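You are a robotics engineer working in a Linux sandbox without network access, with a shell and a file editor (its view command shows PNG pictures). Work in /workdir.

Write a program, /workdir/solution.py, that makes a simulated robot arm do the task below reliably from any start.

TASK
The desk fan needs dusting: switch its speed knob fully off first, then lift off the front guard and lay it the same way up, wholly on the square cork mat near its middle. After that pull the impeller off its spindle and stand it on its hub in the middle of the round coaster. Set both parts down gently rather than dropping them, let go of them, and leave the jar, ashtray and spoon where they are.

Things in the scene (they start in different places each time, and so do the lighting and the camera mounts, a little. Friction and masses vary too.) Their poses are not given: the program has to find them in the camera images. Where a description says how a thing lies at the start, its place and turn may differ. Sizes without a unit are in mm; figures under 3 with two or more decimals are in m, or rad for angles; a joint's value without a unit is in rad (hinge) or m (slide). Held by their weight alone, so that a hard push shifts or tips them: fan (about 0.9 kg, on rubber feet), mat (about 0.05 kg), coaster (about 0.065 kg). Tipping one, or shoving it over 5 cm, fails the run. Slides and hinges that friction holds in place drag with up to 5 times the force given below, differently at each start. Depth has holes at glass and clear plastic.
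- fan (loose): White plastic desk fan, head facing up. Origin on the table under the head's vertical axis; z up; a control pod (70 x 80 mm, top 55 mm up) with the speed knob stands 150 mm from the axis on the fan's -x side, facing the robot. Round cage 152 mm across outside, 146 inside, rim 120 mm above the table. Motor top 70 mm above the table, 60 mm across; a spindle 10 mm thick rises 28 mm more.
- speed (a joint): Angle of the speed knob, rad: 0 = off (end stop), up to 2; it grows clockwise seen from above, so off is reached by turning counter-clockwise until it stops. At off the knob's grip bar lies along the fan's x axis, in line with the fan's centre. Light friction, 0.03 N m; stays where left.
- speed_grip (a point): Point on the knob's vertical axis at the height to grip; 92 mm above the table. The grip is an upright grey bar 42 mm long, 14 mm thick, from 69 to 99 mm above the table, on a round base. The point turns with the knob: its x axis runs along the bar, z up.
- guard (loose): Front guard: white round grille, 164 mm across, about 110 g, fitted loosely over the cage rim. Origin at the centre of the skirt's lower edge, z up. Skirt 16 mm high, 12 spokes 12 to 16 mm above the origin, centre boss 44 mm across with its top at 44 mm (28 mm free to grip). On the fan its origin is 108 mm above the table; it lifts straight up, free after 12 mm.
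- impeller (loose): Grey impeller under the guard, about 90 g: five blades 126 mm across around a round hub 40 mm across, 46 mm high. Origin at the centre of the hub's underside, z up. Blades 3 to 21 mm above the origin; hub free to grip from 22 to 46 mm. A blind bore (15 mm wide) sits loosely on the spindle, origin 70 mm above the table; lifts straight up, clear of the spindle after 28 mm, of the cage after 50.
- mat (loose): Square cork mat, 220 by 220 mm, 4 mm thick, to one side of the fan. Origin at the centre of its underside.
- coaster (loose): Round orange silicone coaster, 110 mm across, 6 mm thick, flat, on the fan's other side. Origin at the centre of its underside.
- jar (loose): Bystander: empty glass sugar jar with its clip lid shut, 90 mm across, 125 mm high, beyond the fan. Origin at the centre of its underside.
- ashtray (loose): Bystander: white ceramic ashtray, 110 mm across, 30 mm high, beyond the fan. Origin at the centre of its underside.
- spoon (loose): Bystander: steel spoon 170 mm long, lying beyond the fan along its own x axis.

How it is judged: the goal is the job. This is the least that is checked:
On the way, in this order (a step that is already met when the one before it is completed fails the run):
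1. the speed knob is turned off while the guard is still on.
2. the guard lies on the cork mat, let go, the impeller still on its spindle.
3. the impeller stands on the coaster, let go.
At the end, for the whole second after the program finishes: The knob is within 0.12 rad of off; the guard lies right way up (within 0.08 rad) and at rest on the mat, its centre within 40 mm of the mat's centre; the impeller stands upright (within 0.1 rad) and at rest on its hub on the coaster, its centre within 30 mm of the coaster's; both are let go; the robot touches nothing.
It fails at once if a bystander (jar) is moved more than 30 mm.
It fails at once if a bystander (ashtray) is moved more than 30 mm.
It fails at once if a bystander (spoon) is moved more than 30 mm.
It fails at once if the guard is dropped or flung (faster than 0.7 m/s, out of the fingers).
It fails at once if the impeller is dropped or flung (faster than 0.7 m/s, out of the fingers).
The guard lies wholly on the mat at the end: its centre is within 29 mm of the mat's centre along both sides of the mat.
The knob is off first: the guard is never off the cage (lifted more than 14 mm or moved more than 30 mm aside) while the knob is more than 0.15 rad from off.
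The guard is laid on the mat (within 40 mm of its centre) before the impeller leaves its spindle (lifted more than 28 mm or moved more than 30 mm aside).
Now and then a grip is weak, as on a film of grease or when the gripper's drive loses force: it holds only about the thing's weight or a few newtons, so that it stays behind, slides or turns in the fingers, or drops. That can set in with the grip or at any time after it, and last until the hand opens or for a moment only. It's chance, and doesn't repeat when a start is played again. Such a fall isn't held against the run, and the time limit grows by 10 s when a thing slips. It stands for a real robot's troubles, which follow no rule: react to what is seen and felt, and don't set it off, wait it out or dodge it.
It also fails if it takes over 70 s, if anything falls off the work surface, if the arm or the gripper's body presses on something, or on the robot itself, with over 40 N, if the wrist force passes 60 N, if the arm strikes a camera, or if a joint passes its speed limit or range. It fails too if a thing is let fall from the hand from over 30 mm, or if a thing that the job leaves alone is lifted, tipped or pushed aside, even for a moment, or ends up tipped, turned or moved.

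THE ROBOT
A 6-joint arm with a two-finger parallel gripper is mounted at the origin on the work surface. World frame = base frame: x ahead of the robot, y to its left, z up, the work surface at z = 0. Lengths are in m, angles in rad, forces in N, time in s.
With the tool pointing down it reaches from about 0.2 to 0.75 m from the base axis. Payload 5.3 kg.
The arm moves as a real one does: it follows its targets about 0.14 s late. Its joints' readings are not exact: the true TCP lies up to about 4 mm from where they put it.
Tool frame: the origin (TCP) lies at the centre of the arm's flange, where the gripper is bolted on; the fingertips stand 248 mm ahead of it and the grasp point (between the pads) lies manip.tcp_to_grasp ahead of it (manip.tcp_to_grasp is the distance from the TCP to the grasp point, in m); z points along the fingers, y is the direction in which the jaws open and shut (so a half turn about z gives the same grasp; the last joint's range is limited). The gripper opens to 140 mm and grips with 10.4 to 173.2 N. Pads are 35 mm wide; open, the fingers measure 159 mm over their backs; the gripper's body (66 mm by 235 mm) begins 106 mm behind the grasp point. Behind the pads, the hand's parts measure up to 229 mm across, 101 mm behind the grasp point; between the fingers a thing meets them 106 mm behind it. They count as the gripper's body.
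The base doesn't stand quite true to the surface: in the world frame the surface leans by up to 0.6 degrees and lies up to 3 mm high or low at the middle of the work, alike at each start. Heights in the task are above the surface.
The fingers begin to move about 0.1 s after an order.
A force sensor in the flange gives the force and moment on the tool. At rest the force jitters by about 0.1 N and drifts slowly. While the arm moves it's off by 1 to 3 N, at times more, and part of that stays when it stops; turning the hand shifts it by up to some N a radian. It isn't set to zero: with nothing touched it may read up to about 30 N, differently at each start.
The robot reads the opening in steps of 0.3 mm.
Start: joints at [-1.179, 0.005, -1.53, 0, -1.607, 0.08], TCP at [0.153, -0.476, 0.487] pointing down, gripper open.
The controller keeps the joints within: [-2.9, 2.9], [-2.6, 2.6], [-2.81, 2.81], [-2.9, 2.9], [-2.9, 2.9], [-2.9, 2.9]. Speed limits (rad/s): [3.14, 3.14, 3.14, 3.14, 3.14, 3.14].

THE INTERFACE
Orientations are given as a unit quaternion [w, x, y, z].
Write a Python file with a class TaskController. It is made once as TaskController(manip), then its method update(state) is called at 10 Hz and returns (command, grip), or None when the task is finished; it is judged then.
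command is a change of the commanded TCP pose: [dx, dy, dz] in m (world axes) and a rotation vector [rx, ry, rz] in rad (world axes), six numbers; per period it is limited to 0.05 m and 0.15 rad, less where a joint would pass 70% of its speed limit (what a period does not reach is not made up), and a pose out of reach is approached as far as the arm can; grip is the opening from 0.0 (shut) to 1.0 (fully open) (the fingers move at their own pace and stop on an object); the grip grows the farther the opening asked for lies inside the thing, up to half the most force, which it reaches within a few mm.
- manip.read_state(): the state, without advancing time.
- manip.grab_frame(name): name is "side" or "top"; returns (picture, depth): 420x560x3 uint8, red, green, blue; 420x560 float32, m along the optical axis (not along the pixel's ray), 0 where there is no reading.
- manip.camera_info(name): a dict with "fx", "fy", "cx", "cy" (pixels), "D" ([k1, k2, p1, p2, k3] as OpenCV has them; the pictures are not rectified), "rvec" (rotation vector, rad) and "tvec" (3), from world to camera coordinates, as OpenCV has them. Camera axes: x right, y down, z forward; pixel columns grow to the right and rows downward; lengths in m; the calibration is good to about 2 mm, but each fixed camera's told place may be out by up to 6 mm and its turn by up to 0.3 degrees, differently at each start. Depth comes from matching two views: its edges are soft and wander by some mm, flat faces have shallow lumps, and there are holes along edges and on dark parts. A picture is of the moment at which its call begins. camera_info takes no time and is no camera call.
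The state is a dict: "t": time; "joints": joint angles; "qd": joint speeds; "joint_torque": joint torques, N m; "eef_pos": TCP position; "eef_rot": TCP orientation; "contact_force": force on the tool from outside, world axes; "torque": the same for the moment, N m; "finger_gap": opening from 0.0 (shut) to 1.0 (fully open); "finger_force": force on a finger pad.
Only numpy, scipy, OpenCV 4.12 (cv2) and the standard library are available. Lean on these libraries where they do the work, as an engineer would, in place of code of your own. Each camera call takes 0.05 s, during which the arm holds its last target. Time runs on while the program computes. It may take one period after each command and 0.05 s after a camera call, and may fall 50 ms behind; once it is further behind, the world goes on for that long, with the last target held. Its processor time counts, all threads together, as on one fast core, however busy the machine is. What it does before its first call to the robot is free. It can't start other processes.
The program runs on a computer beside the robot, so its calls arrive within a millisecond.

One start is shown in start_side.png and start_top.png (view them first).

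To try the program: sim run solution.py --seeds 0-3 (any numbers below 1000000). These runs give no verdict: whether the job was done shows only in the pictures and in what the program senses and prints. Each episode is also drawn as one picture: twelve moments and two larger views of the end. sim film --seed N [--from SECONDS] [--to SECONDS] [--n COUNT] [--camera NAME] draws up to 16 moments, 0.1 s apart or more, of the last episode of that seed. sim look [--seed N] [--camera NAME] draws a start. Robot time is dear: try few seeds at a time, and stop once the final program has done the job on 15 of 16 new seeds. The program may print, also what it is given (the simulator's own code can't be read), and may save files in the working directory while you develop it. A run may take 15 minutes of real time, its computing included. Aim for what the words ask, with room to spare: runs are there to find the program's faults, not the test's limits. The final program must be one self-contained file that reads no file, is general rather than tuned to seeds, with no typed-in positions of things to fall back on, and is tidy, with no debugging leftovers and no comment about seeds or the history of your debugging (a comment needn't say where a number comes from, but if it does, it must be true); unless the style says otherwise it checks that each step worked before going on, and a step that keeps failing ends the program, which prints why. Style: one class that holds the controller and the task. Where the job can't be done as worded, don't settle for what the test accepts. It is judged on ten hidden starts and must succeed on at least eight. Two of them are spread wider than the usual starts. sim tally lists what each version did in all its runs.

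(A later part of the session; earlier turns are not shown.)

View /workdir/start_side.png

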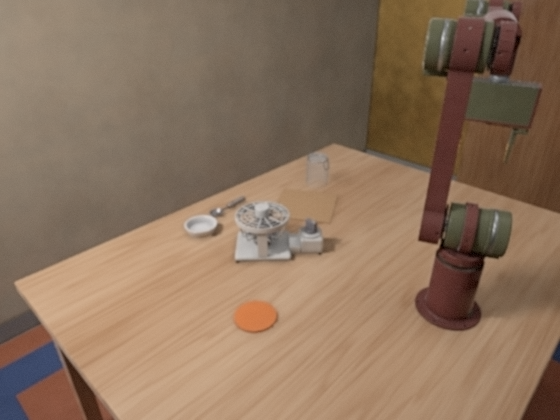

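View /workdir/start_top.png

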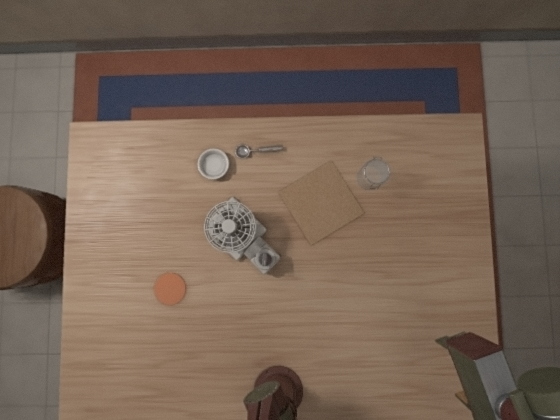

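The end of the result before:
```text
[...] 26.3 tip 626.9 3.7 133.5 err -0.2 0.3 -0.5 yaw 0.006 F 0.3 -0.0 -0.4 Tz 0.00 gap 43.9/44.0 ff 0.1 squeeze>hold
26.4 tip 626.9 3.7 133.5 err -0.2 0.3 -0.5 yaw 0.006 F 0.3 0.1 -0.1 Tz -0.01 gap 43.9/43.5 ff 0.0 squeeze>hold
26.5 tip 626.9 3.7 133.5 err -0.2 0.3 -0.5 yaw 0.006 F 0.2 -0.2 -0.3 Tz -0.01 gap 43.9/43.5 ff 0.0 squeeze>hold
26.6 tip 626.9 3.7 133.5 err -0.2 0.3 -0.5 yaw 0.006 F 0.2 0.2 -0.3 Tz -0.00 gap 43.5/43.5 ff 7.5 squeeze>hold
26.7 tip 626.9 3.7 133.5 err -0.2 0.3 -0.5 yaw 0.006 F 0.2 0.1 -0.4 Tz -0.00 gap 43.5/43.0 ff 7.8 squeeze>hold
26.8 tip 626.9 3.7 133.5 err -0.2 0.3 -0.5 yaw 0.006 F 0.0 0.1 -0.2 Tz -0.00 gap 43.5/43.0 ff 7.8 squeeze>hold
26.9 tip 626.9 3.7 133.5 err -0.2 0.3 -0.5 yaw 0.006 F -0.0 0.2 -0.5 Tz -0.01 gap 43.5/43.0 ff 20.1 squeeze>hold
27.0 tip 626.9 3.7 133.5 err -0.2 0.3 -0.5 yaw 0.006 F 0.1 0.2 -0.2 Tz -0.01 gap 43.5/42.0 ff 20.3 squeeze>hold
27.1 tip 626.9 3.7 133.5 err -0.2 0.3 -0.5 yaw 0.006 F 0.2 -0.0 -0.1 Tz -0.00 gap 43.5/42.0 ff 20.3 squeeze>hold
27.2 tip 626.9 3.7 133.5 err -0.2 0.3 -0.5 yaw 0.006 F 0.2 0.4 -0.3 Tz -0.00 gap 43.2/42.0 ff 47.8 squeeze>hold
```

```bash
cd /workdir; awk '$1>27.2' data/log_*.txt | grep -v -e step_back -e 'travel>move' | awk 'NR%2==0' | head -120
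cat > v5.py <<'E'
import sys,pickle,glob
exec(open('solution.py').read())
class M:
    def __init__(s,d): s.d=d; s.i=0
    def camera_info(s,n): return s.d['top_info']
    def grab_frame(s,n): s.i+=1; return s.d['top'][(s.i-1)%len(s.d['top'])]
def load(f,c=None):
    m=M(pickle.load(open(f,'rb')))
    if c is None: c=TaskController(m); c.set_up_camera()
    c.manip=m; c.state={'t':0}; c.look(); return c
def pair(c,xy,h,half=.11,lo=0,hi=.16):
    a,_=c.plan_view(np.exp(c.colours)-5,xy,h,half,half/140)
    b,_=c.plan_view(np.nan_to_num(c.heights,nan=-1),xy,h,half,half/140)
    b=cv2.applyColorMap(np.clip((b-lo)/(hi-lo)*255,0,255).astype(np.uint8),cv2.COLORMAP_TURBO)
    return np.vstack([np.clip(a[::-1,::-1,::-1]*1.3,0,255).astype(np.uint8),b[::-1,::-1]])
if __name__=='__main__':
    fs=sorted(glob.glob(f'data/r_{sys.argv[1]}_*')); c=load(fs[0]); c.fan=c.find_fan(); mat=c.find_mat(); co=c.find_coaster(); k=c.find_knob()[0]
    o=[]; load(fs[1],c); o.append(pair(c,k,.099,.05,.05,.11)); load(fs[2],c); o+=[pair(c,c.fan,.116),pair(c,mat,.048,.14,0,.06)]; load(fs[3],c); o+=[pair(c,c.fan,.098),pair(c,co,.052,.11,0,.06)]
    cv2.imwrite('a.png',np.hstack(o))
E
python3 v5.py 005311
```

View /workdir/a.png

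View /workdir/pics/film_18_1.png

```text
27.4 tip 626.9 3.7 133.5 err -0.2 0.3 -0.5 yaw 0.006 F 0.1 0.4 -0.2 Tz -0.00 gap 43.2/41.0 ff 48.0 transfer>squeeze>hold
27.6 tip 626.9 3.7 133.5 err -0.2 0.3 -0.5 yaw 0.006 F 0.3 0.4 -0.2 Tz 0.00 gap 42.9/42.0 ff 79.1 transfer>squeeze>hold
27.8 tip 626.9 3.7 133.5 err -0.2 0.3 -0.5 yaw 0.006 F 0.1 -0.2 -0.3 Tz -0.00 gap 43.5/42.0 ff 11.4 transfer>squeeze>hold
28.0 tip 626.9 3.7 133.5 err -0.2 0.3 1.1 yaw 0.006 F 0.1 -0.0 -0.3 Tz 0.00 gap 43.5/42.0 ff 8.4 transfer>creep
28.2 tip 626.9 3.7 133.5 err -0.2 0.3 2.7 yaw 0.006 F 0.4 0.3 -0.3 Tz 0.01 gap 43.5/42.0 ff 8.4 transfer>creep
28.4 tip 626.9 3.7 133.5 err -0.2 0.3 4.4 yaw 0.006 F 0.2 0.4 -0.0 Tz 0.00 gap 43.2/42.0 ff 46.3 transfer>move
28.6 tip 626.2 3.7 135.7 err 0.5 0.3 9.1 yaw 0.006 F 0.2 0.6 1.4 Tz 0.00 gap 43.2/42.0 ff 48.0 transfer>move
28.8 tip 626.4 3.7 141.8 err 0.2 0.3 14.2 yaw 0.006 F 0.3 0.7 1.5 Tz 0.00 gap 43.2/42.0 ff 48.0 transfer>move
29.0 tip 626.4 3.7 151.4 err 0.3 0.3 15.8 yaw 0.006 F 0.3 0.2 1.6 Tz 0.01 gap 43.2/42.0 ff 48.0 transfer>move
29.2 tip 626.9 3.7 164.6 err -0.2 0.3 9.5 yaw 0.006 F -0.4 0.3 1.0 Tz -0.00 gap 43.2/42.0 ff 48.0 transfer>move
29.4 tip 627.0 3.7 173.3 err -1.7 2.7 1.7 yaw 0.006 F -0.1 -0.1 0.8 Tz 0.01 gap 43.2/42.0 ff 48.0 transfer>move
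29.6 tip 626.8 4.7 176.8 err -12.4 20.3 -1.8 yaw 0.007 F 0.6 1.6 2.3 Tz 0.00 gap 43.2/42.0 ff 48.0 transfer>move
29.8 tip 616.1 21.0 178.1 err -21.7 38.5 -3.1 yaw 0.005 F -0.3 1.2 1.0 Tz 0.01 gap 43.2/42.0 ff 48.0 transfer>move
30.0 tip 596.7 54.0 176.5 err -28.4 50.4 -1.5 yaw 0.006 F 0.7 0.7 1.7 Tz 0.01 gap 43.2/42.0 ff 48.0 transfer>move
30.2 tip 571.6 97.6 176.6 err -31.6 55.5 -1.6 yaw 0.007 F -0.3 0.3 1.4 Tz 0.01 gap 43.2/42.0 ff 48.0 transfer>move
30.4 tip 543.8 145.6 176.7 err -29.9 52.5 -1.7 yaw 0.007 F 0.8 0.3 1.0 Tz 0.01 gap 43.2/42.0 ff 48.0 transfer>move
30.6 tip 517.3 191.0 176.8 err -23.4 41.6 -1.8 yaw 0.008 F 1.0 0.4 1.5 Tz 0.01 gap 43.2/42.0 ff 48.0 transfer>move
30.8 tip 496.2 226.9 176.8 err -13.1 24.4 -1.8 yaw 0.008 F -1.8 -0.2 1.1 Tz 0.02 gap 43.2/42.0 ff 48.0 transfer>move
31.0 tip 484.5 248.1 176.3 err -2.8 5.6 -3.9 yaw 0.008 F -0.0 -0.2 1.6 Tz 0.01 gap 43.2/42.0 ff 48.0 transfer>move
31.2 tip 482.0 253.3 173.4 err -0.3 0.3 -21.0 yaw 0.007 F -0.0 0.1 0.2 Tz 0.02 gap 43.2/42.0 ff 48.0 transfer>move
31.4 tip 482.4 253.8 158.7 err -0.8 -0.1 -39.9 yaw 0.006 F 0.1 0.4 -0.3 Tz 0.01 gap 43.2/42.0 ff 48.0 transfer>move
31.6 tip 482.6 253.9 127.8 err -1.0 -0.3 -45.5 yaw 0.006 F 0.3 0.4 1.2 Tz 0.01 gap 43.2/42.0 ff 48.0 transfer>move
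31.8 tip 482.6 253.9 91.7 err -1.0 -0.3 -37.3 yaw 0.006 F 0.1 0.9 1.4 Tz 0.01 gap 43.2/42.0 ff 48.0 transfer>move
32.0 tip 482.4 253.8 61.9 err -0.8 -0.1 -17.9 yaw 0.006 F -0.1 0.1 1.9 Tz 0.01 gap 43.2/42.0 ff 48.0 transfer>move
32.2 tip 482.0 253.5 47.0 err -0.4 0.1 -3.0 yaw 0.006 F -0.1 0.5 2.2 Tz 0.01 gap 43.2/42.0 ff 48.0 transfer>settle>hold
32.4 tip 482.1 253.6 44.9 err -0.5 0.0 -1.9 yaw 0.006 F 0.0 0.0 0.0 Tz 0.00 gap 43.2/42.0 ff 48.0 transfer>creep
32.6 tip 481.9 253.9 43.9 err -0.3 -0.2 -2.9 yaw 0.007 F -0.1 0.3 -0.1 Tz -0.00 gap 43.2/42.0 ff 48.0 transfer>creep
32.8 tip 481.8 253.8 41.8 err -0.1 -0.2 -2.8 yaw 0.007 F -0.6 -0.0 -0.1 Tz -0.00 gap 43.2/42.0 ff 48.0 transfer>creep
33.0 tip 481.7 253.8 39.7 err -0.1 -0.2 -2.7 yaw 0.007 F -0.4 0.2 -0.4 Tz -0.00 gap 43.2/42.0 ff 48.0 transfer>creep
33.2 tip 481.7 253.8 37.8 err -0.1 -0.2 -2.8 yaw 0.007 F -0.3 0.3 -0.2 Tz -0.00 gap 43.2/42.0 ff 48.0 transfer>creep
33.4 tip 481.7 253.8 35.8 err -0.1 -0.2 -2.8 yaw 0.007 F -0.5 0.5 0.1 Tz -0.00 gap 43.2/42.0 ff 48.0 transfer>creep
33.6 tip 481.7 253.8 33.8 err -0.1 -0.2 -2.8 yaw 0.007 F -0.4 0.3 -0.1 Tz -0.00 gap 43.2/42.0 ff 48.0 transfer>creep
33.8 tip 481.7 253.8 31.8 err -0.1 -0.2 -2.8 yaw 0.007 F -0.2 0.1 0.2 Tz -0.00 gap 43.2/42.0 ff 48.0 transfer>creep
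34.0 tip 481.7 253.8 29.8 err -0.1 -0.2 -2.8 yaw 0.007 F 0.0 0.6 0.3 Tz -0.00 gap 43.2/42.0 ff 48.0 transfer>creep
34.2 tip 481.8 253.9 28.7 err -0.1 -0.0 0.1 yaw 0.007 F -1.9 1.0 -7.9 Tz 0.00 gap 43.2/42.0 ff 48.1 transfer>hold
34.4 tip 481.8 253.9 28.7 err -0.1 -0.0 0.1 yaw 0.007 F -1.9 1.1 -7.9 Tz -0.01 gap 43.2/42.0 ff 48.1 transfer>hold
34.6 tip 481.8 253.9 28.7 err -0.1 -0.0 0.1 yaw 0.007 F -1.8 0.8 -8.1 Tz 0.00 gap 43.2/68.0 ff 48.1 transfer>release>hold
34.8 tip 481.8 253.9 28.6 err -0.0 -0.0 0.1 yaw 0.007 F -0.2 0.3 -0.9 Tz 0.00 gap 67.1/68.0 ff 0.0 transfer>release>hold
38.9 tip 622.0 3.6 185.3 err 4.6 0.4 -0.3 yaw 0.006 F 1.1 0.7 -0.7 Tz 0.00 gap 68.1/68.0 ff 0.0 transfer>travel>settle>hold
39.1 tip 626.0 3.8 185.8 err 0.7 0.2 -0.8 yaw 0.006 F -0.3 0.3 -1.4 Tz -0.00 gap 68.1/68.0 ff 0.0 transfer>travel>settle>hold
40.0 tip 626.6 3.8 126.1 err 0.1 0.2 -2.1 yaw 0.006 F -0.2 0.6 -0.6 Tz -0.00 gap 68.1/68.0 ff 0.0 transfer>travel>settle>hold
40.2 tip 627.0 3.8 124.7 err -0.3 0.1 -2.7 yaw 0.006 F 0.0 0.0 0.0 Tz 0.00 gap 68.1/68.0 ff 0.0 transfer>creep
40.4 tip 627.1 3.9 123.4 err -0.4 0.1 -5.4 yaw 0.006 F 0.0 0.1 -0.2 Tz -0.02 gap 68.1/68.0 ff 0.0 transfer>creep
40.6 tip 626.9 3.8 119.1 err -0.2 0.1 -5.1 yaw 0.006 F 0.0 0.4 0.6 Tz -0.01 gap 68.1/68.0 ff 0.0 transfer>creep
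40.8 tip 626.9 3.8 115.0 err -0.2 0.1 -5.0 yaw 0.006 F -0.0 -0.1 0.1 Tz -0.00 gap 68.1/68.0 ff 0.0 transfer>creep
41.0 tip 626.9 3.8 111.1 err -0.2 0.1 -5.1 yaw 0.006 F 0.6 0.0 -0.4 Tz 0.00 gap 68.1/68.0 ff 0.0 transfer>creep
41.2 tip 626.9 3.8 107.1 err -0.2 0.1 -5.1 yaw 0.006 F 0.4 0.4 0.3 Tz -0.01 gap 68.1/68.0 ff 0.0 transfer>creep
41.4 tip 626.9 3.8 103.1 err -0.2 0.1 -3.1 yaw 0.006 F -0.1 0.2 -0.5 Tz 0.00 gap 68.1/54.0 ff 0.0 transfer>hold
41.6 tip 626.8 3.8 100.6 err -0.2 0.1 -0.6 yaw 0.006 F -0.3 -0.0 0.1 Tz -0.00 gap 56.8/54.0 ff 0.0 transfer>centre_fingers>settle>hold
41.8 tip 626.9 3.8 100.5 err -0.3 0.1 -0.5 yaw 0.006 F 0.0 0.0 0.0 Tz 0.00 gap 54.2/52.5 ff 0.0 transfer>centre_fingers>hold
42.0 tip 626.9 3.8 100.5 err -0.3 0.1 -0.5 yaw 0.006 F 0.1 0.1 -0.2 Tz 0.00 gap 52.8/49.5 ff 0.0 transfer>centre_fingers>hold
42.2 tip 626.9 3.8 100.5 err -0.3 0.1 -0.5 yaw 0.006 F 0.1 0.2 -0.0 Tz 0.00 gap 49.8/46.5 ff 0.0 transfer>centre_fingers>hold
42.4 tip 626.9 3.8 100.5 err -0.3 0.1 -0.5 yaw 0.006 F -0.1 0.4 -0.1 Tz 0.00 gap 46.9/43.5 ff 0.0 transfer>centre_fingers>hold
42.6 tip 626.9 3.8 100.5 err -0.3 0.1 -0.5 yaw 0.006 F 0.2 0.4 -0.2 Tz -0.00 gap 43.9/40.5 ff 0.0 transfer>centre_fingers>hold
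42.8 tip 626.9 3.8 100.5 err -0.3 0.1 -0.5 yaw 0.006 F -0.1 0.1 0.2 Tz -0.00 gap 40.9/39.0 ff 0.0 transfer>centre_fingers>hold
43.0 tip 626.9 3.8 100.5 err -0.3 0.1 -0.5 yaw 0.006 F 0.2 0.0 -0.2 Tz 0.01 gap 39.5/40.0 ff 18.6 transfer>squeeze>hold
43.2 tip 626.9 3.8 100.5 err -0.3 0.1 -0.5 yaw 0.006 F -0.1 -0.1 -0.1 Tz 0.00 gap 39.9/39.5 ff 0.0 transfer>squeeze>hold
43.4 tip 626.9 3.9 100.5 err -0.3 0.1 -0.5 yaw 0.006 F -0.1 0.2 -0.1 Tz 0.00 gap 39.5/39.5 ff 6.8 transfer>squeeze>hold
43.6 tip 626.9 3.8 100.5 err -0.3 0.1 -0.5 yaw 0.006 F -0.1 0.2 0.0 Tz 0.00 gap 39.5/39.0 ff 7.1 transfer>squeeze>hold
43.8 tip 626.9 3.8 100.5 err -0.3 0.1 -0.5 yaw 0.006 F -0.1 0.1 0.1 Tz -0.01 gap 39.5/38.0 ff 18.6 transfer>squeeze>hold
44.0 tip 626.9 3.8 100.5 err -0.3 0.1 -0.5 yaw 0.006 F 0.0 0.7 0.1 Tz 0.01 gap 38.9/38.0 ff 44.5 transfer>squeeze>hold
44.2 tip 626.9 3.8 100.5 err -0.3 0.1 -0.5 yaw 0.006 F -0.2 0.2 0.1 Tz 0.00 gap 38.9/37.0 ff 44.8 transfer>squeeze>hold
44.4 tip 626.9 3.8 100.5 err -0.3 0.1 -0.5 yaw 0.006 F -0.0 0.6 0.0 Tz -0.00 gap 38.9/38.0 ff 75.2 transfer>squeeze>hold
44.6 tip 626.9 3.9 100.5 err -0.3 0.1 -0.5 yaw 0.006 F -0.1 0.3 0.1 Tz 0.00 gap 38.9/38.0 ff 45.0 transfer>squeeze>hold
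44.8 tip 626.9 3.8 100.5 err -0.3 0.1 1.1 yaw 0.006 F -0.3 0.2 0.2 Tz -0.00 gap 38.9/38.0 ff 44.8 transfer>creep
45.0 tip 626.9 3.8 100.5 err -0.3 0.1 2.7 yaw 0.006 F -0.3 0.1 0.1 Tz -0.00 gap 38.9/38.0 ff 44.8 transfer>creep
45.2 tip 626.9 3.8 100.5 err -0.3 0.1 4.0 yaw 0.006 F -0.4 0.1 -0.3 Tz -0.00 gap 38.9/38.0 ff 44.8 transfer>move
45.4 tip 625.7 3.8 101.7 err 1.0 0.2 6.4 yaw 0.006 F 0.2 0.2 1.4 Tz -0.00 gap 38.9/38.0 ff 44.8 transfer>move
45.6 tip 626.1 3.8 105.3 err 0.5 0.2 9.9 yaw 0.006 F 0.2 0.6 1.6 Tz -0.00 gap 38.9/38.0 ff 44.8 transfer>move
45.8 tip 626.2 3.8 111.6 err 0.5 0.2 13.2 yaw 0.006 F 0.1 0.3 1.9 Tz -0.00 gap 38.9/38.0 ff 44.8 transfer>move
46.0 tip 626.8 3.8 122.8 err -0.1 0.1 13.3 yaw 0.006 F 0.3 0.5 1.7 Tz -0.00 gap 38.9/38.0 ff 44.8 transfer>move
46.2 tip 626.9 3.8 134.8 err -0.3 0.1 13.2 yaw 0.006 F -0.4 0.6 2.3 Tz 0.01 gap 38.9/38.0 ff 44.8 transfer>move
46.4 tip 627.0 3.8 146.8 err -0.3 0.1 12.5 yaw 0.006 F -0.1 0.3 2.0 Tz 0.00 gap 38.9/38.0 ff 44.8 transfer>move
46.6 tip 627.0 3.9 158.1 err -0.3 0.1 10.8 yaw 0.006 F -0.5 0.8 1.6 Tz 0.00 gap 38.9/38.0 ff 44.8 transfer>move
46.8 tip 626.9 3.5 167.9 err -0.3 0.4 7.9 yaw 0.006 F 0.2 0.6 1.5 Tz -0.00 gap 38.9/38.0 ff 44.8 transfer>move
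47.0 tip 626.9 3.4 175.3 err -0.3 0.5 4.2 yaw 0.006 F -0.1 0.2 0.9 Tz 0.00 gap 38.9/38.0 ff 44.8 transfer>move
47.2 tip 626.9 3.4 179.4 err -0.6 -1.6 0.6 yaw 0.006 F -0.3 0.1 1.7 Tz -0.00 gap 38.9/38.0 ff 44.8 transfer>move
47.4 tip 626.8 2.5 180.5 err -2.9 -17.3 -0.5 yaw 0.007 F 0.1 -0.5 1.6 Tz -0.01 gap 38.9/38.0 ff 44.8 transfer>move
47.6 tip 626.7 -11.7 183.6 err -7.7 -34.9 -3.6 yaw 0.007 F 0.7 -0.5 0.8 Tz -0.01 gap 38.9/38.0 ff 44.8 transfer>move
47.8 tip 620.3 -41.6 182.2 err -7.9 -49.0 -2.2 yaw 0.007 F -0.2 -2.2 0.8 Tz -0.01 gap 38.9/38.0 ff 44.8 transfer>move
48.0 tip 612.9 -83.8 181.5 err -8.4 -59.3 -1.5 yaw 0.006 F 0.6 -0.6 1.5 Tz -0.01 gap 38.9/38.0 ff 44.8 transfer>move
48.2 tip 603.8 -134.7 181.5 err -7.7 -64.7 -1.5 yaw 0.006 F 1.1 -0.6 2.1 Tz -0.01 gap 38.9/38.0 ff 44.8 transfer>move
48.4 tip 596.0 -190.2 183.7 err -8.3 -64.1 -3.7 yaw 0.006 F -0.5 -0.1 1.7 Tz -0.00 gap 38.9/38.0 ff 44.8 transfer>move
48.6 tip 588.2 -245.4 184.2 err -7.8 -57.8 -4.2 yaw 0.005 F 0.5 1.0 1.3 Tz -0.00 gap 38.9/38.0 ff 44.8 transfer>move
48.8 tip 580.6 -295.1 184.4 err -6.0 -46.4 -4.4 yaw 0.005 F 0.8 0.6 2.0 Tz -0.00 gap 38.9/38.0 ff 44.8 transfer>move
49.0 tip 574.7 -335.2 184.1 err -3.8 -30.7 -4.1 yaw 0.005 F -0.1 0.6 1.1 Tz 0.00 gap 38.9/38.0 ff 44.8 transfer>move
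49.2 tip 571.4 -361.9 181.8 err -1.8 -12.5 -1.8 yaw 0.006 F -0.2 1.2 1.9 Tz -0.00 gap 38.9/38.0 ff 44.8 transfer>move
49.4 tip 570.1 -372.8 180.2 err -0.4 -1.5 -10.4 yaw 0.006 F 0.4 1.0 1.4 Tz -0.00 gap 38.9/38.0 ff 44.8 transfer>move
49.6 tip 570.2 -373.9 175.2 err -0.5 -0.5 -32.9 yaw 0.007 F 0.3 -0.2 -0.6 Tz -0.01 gap 38.9/38.0 ff 44.8 transfer>move
49.8 tip 570.6 -374.1 148.4 err -0.9 -0.2 -42.1 yaw 0.007 F 0.5 0.9 0.9 Tz -0.00 gap 38.9/38.0 ff 44.8 transfer>move
50.0 tip 570.1 -373.9 113.1 err -0.5 -0.5 -39.8 yaw 0.007 F -0.4 -0.0 0.9 Tz -0.00 gap 38.9/38.0 ff 44.8 transfer>move
50.2 tip 570.0 -373.8 79.4 err -0.3 -0.6 -25.8 yaw 0.007 F 0.3 0.2 2.2 Tz -0.00 gap 38.9/38.0 ff 44.8 transfer>move
50.4 tip 569.9 -373.8 57.3 err -0.3 -0.6 -6.3 yaw 0.007 F -0.1 0.5 2.0 Tz 0.00 gap 38.9/38.0 ff 44.8 transfer>settle>hold
50.6 tip 570.1 -374.2 52.0 err -0.4 -0.2 -1.0 yaw 0.006 F -0.2 0.5 0.9 Tz 0.00 gap 38.9/38.0 ff 44.8 transfer>settle>hold
50.8 tip 570.0 -374.5 51.7 err -0.4 0.1 -2.7 yaw 0.006 F 0.2 0.2 -0.2 Tz 0.01 gap 38.9/38.0 ff 44.8 transfer>creep
51.0 tip 570.0 -374.5 50.0 err -0.3 0.1 -3.0 yaw 0.006 F -0.1 -0.3 -0.2 Tz -0.01 gap 38.9/38.0 ff 44.8 transfer>creep
51.2 tip 569.8 -374.4 47.7 err -0.2 0.0 -2.7 yaw 0.006 F -0.1 -0.2 0.1 Tz 0.00 gap 38.9/38.0 ff 44.8 transfer>creep
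51.4 tip 569.9 -374.4 45.7 err -0.2 0.0 -2.7 yaw 0.006 F -0.2 -0.3 0.3 Tz -0.00 gap 38.9/38.0 ff 44.8 transfer>creep
51.6 tip 569.9 -374.4 43.7 err -0.2 0.0 -2.7 yaw 0.006 F -0.2 0.0 0.2 Tz -0.00 gap 38.9/38.0 ff 44.8 transfer>creep
51.8 tip 569.9 -374.4 41.7 err -0.2 0.0 -2.7 yaw 0.006 F 0.4 -0.8 0.3 Tz -0.01 gap 38.9/38.0 ff 44.8 transfer>creep
52.0 tip 569.9 -374.4 39.7 err -0.2 0.0 -2.7 yaw 0.006 F -0.3 -0.2 0.3 Tz -0.00 gap 38.9/38.0 ff 44.8 transfer>creep
52.2 tip 569.9 -374.4 37.8 err 0.0 0.0 0.0 yaw 0.006 F -0.2 -1.0 -4.8 Tz -0.01 gap 38.9/38.0 ff 44.8 transfer>creep
52.4 tip 570.0 -374.5 37.8 err -0.1 0.1 0.0 yaw 0.006 F -1.1 -1.0 -6.7 Tz -0.01 gap 38.9/38.0 ff 44.8 transfer>hold
52.6 tip 570.0 -374.5 37.8 err -0.1 0.1 0.0 yaw 0.006 F -1.1 -0.9 -6.9 Tz -0.01 gap 38.9/64.0 ff 44.8 transfer>release>hold
52.8 tip 570.0 -374.5 37.7 err -0.0 0.0 0.1 yaw 0.006 F -0.4 -0.4 0.2 Tz 0.00 gap 56.5/64.0 ff 0.0 transfer>release>hold
55.9 tip 284.0 -2.2 203.4 err -4.0 2.2 -3.4 yaw 0.000 F -1.0 -0.7 -0.8 Tz 0.00 gap 64.1/64.0 ff 0.0
```

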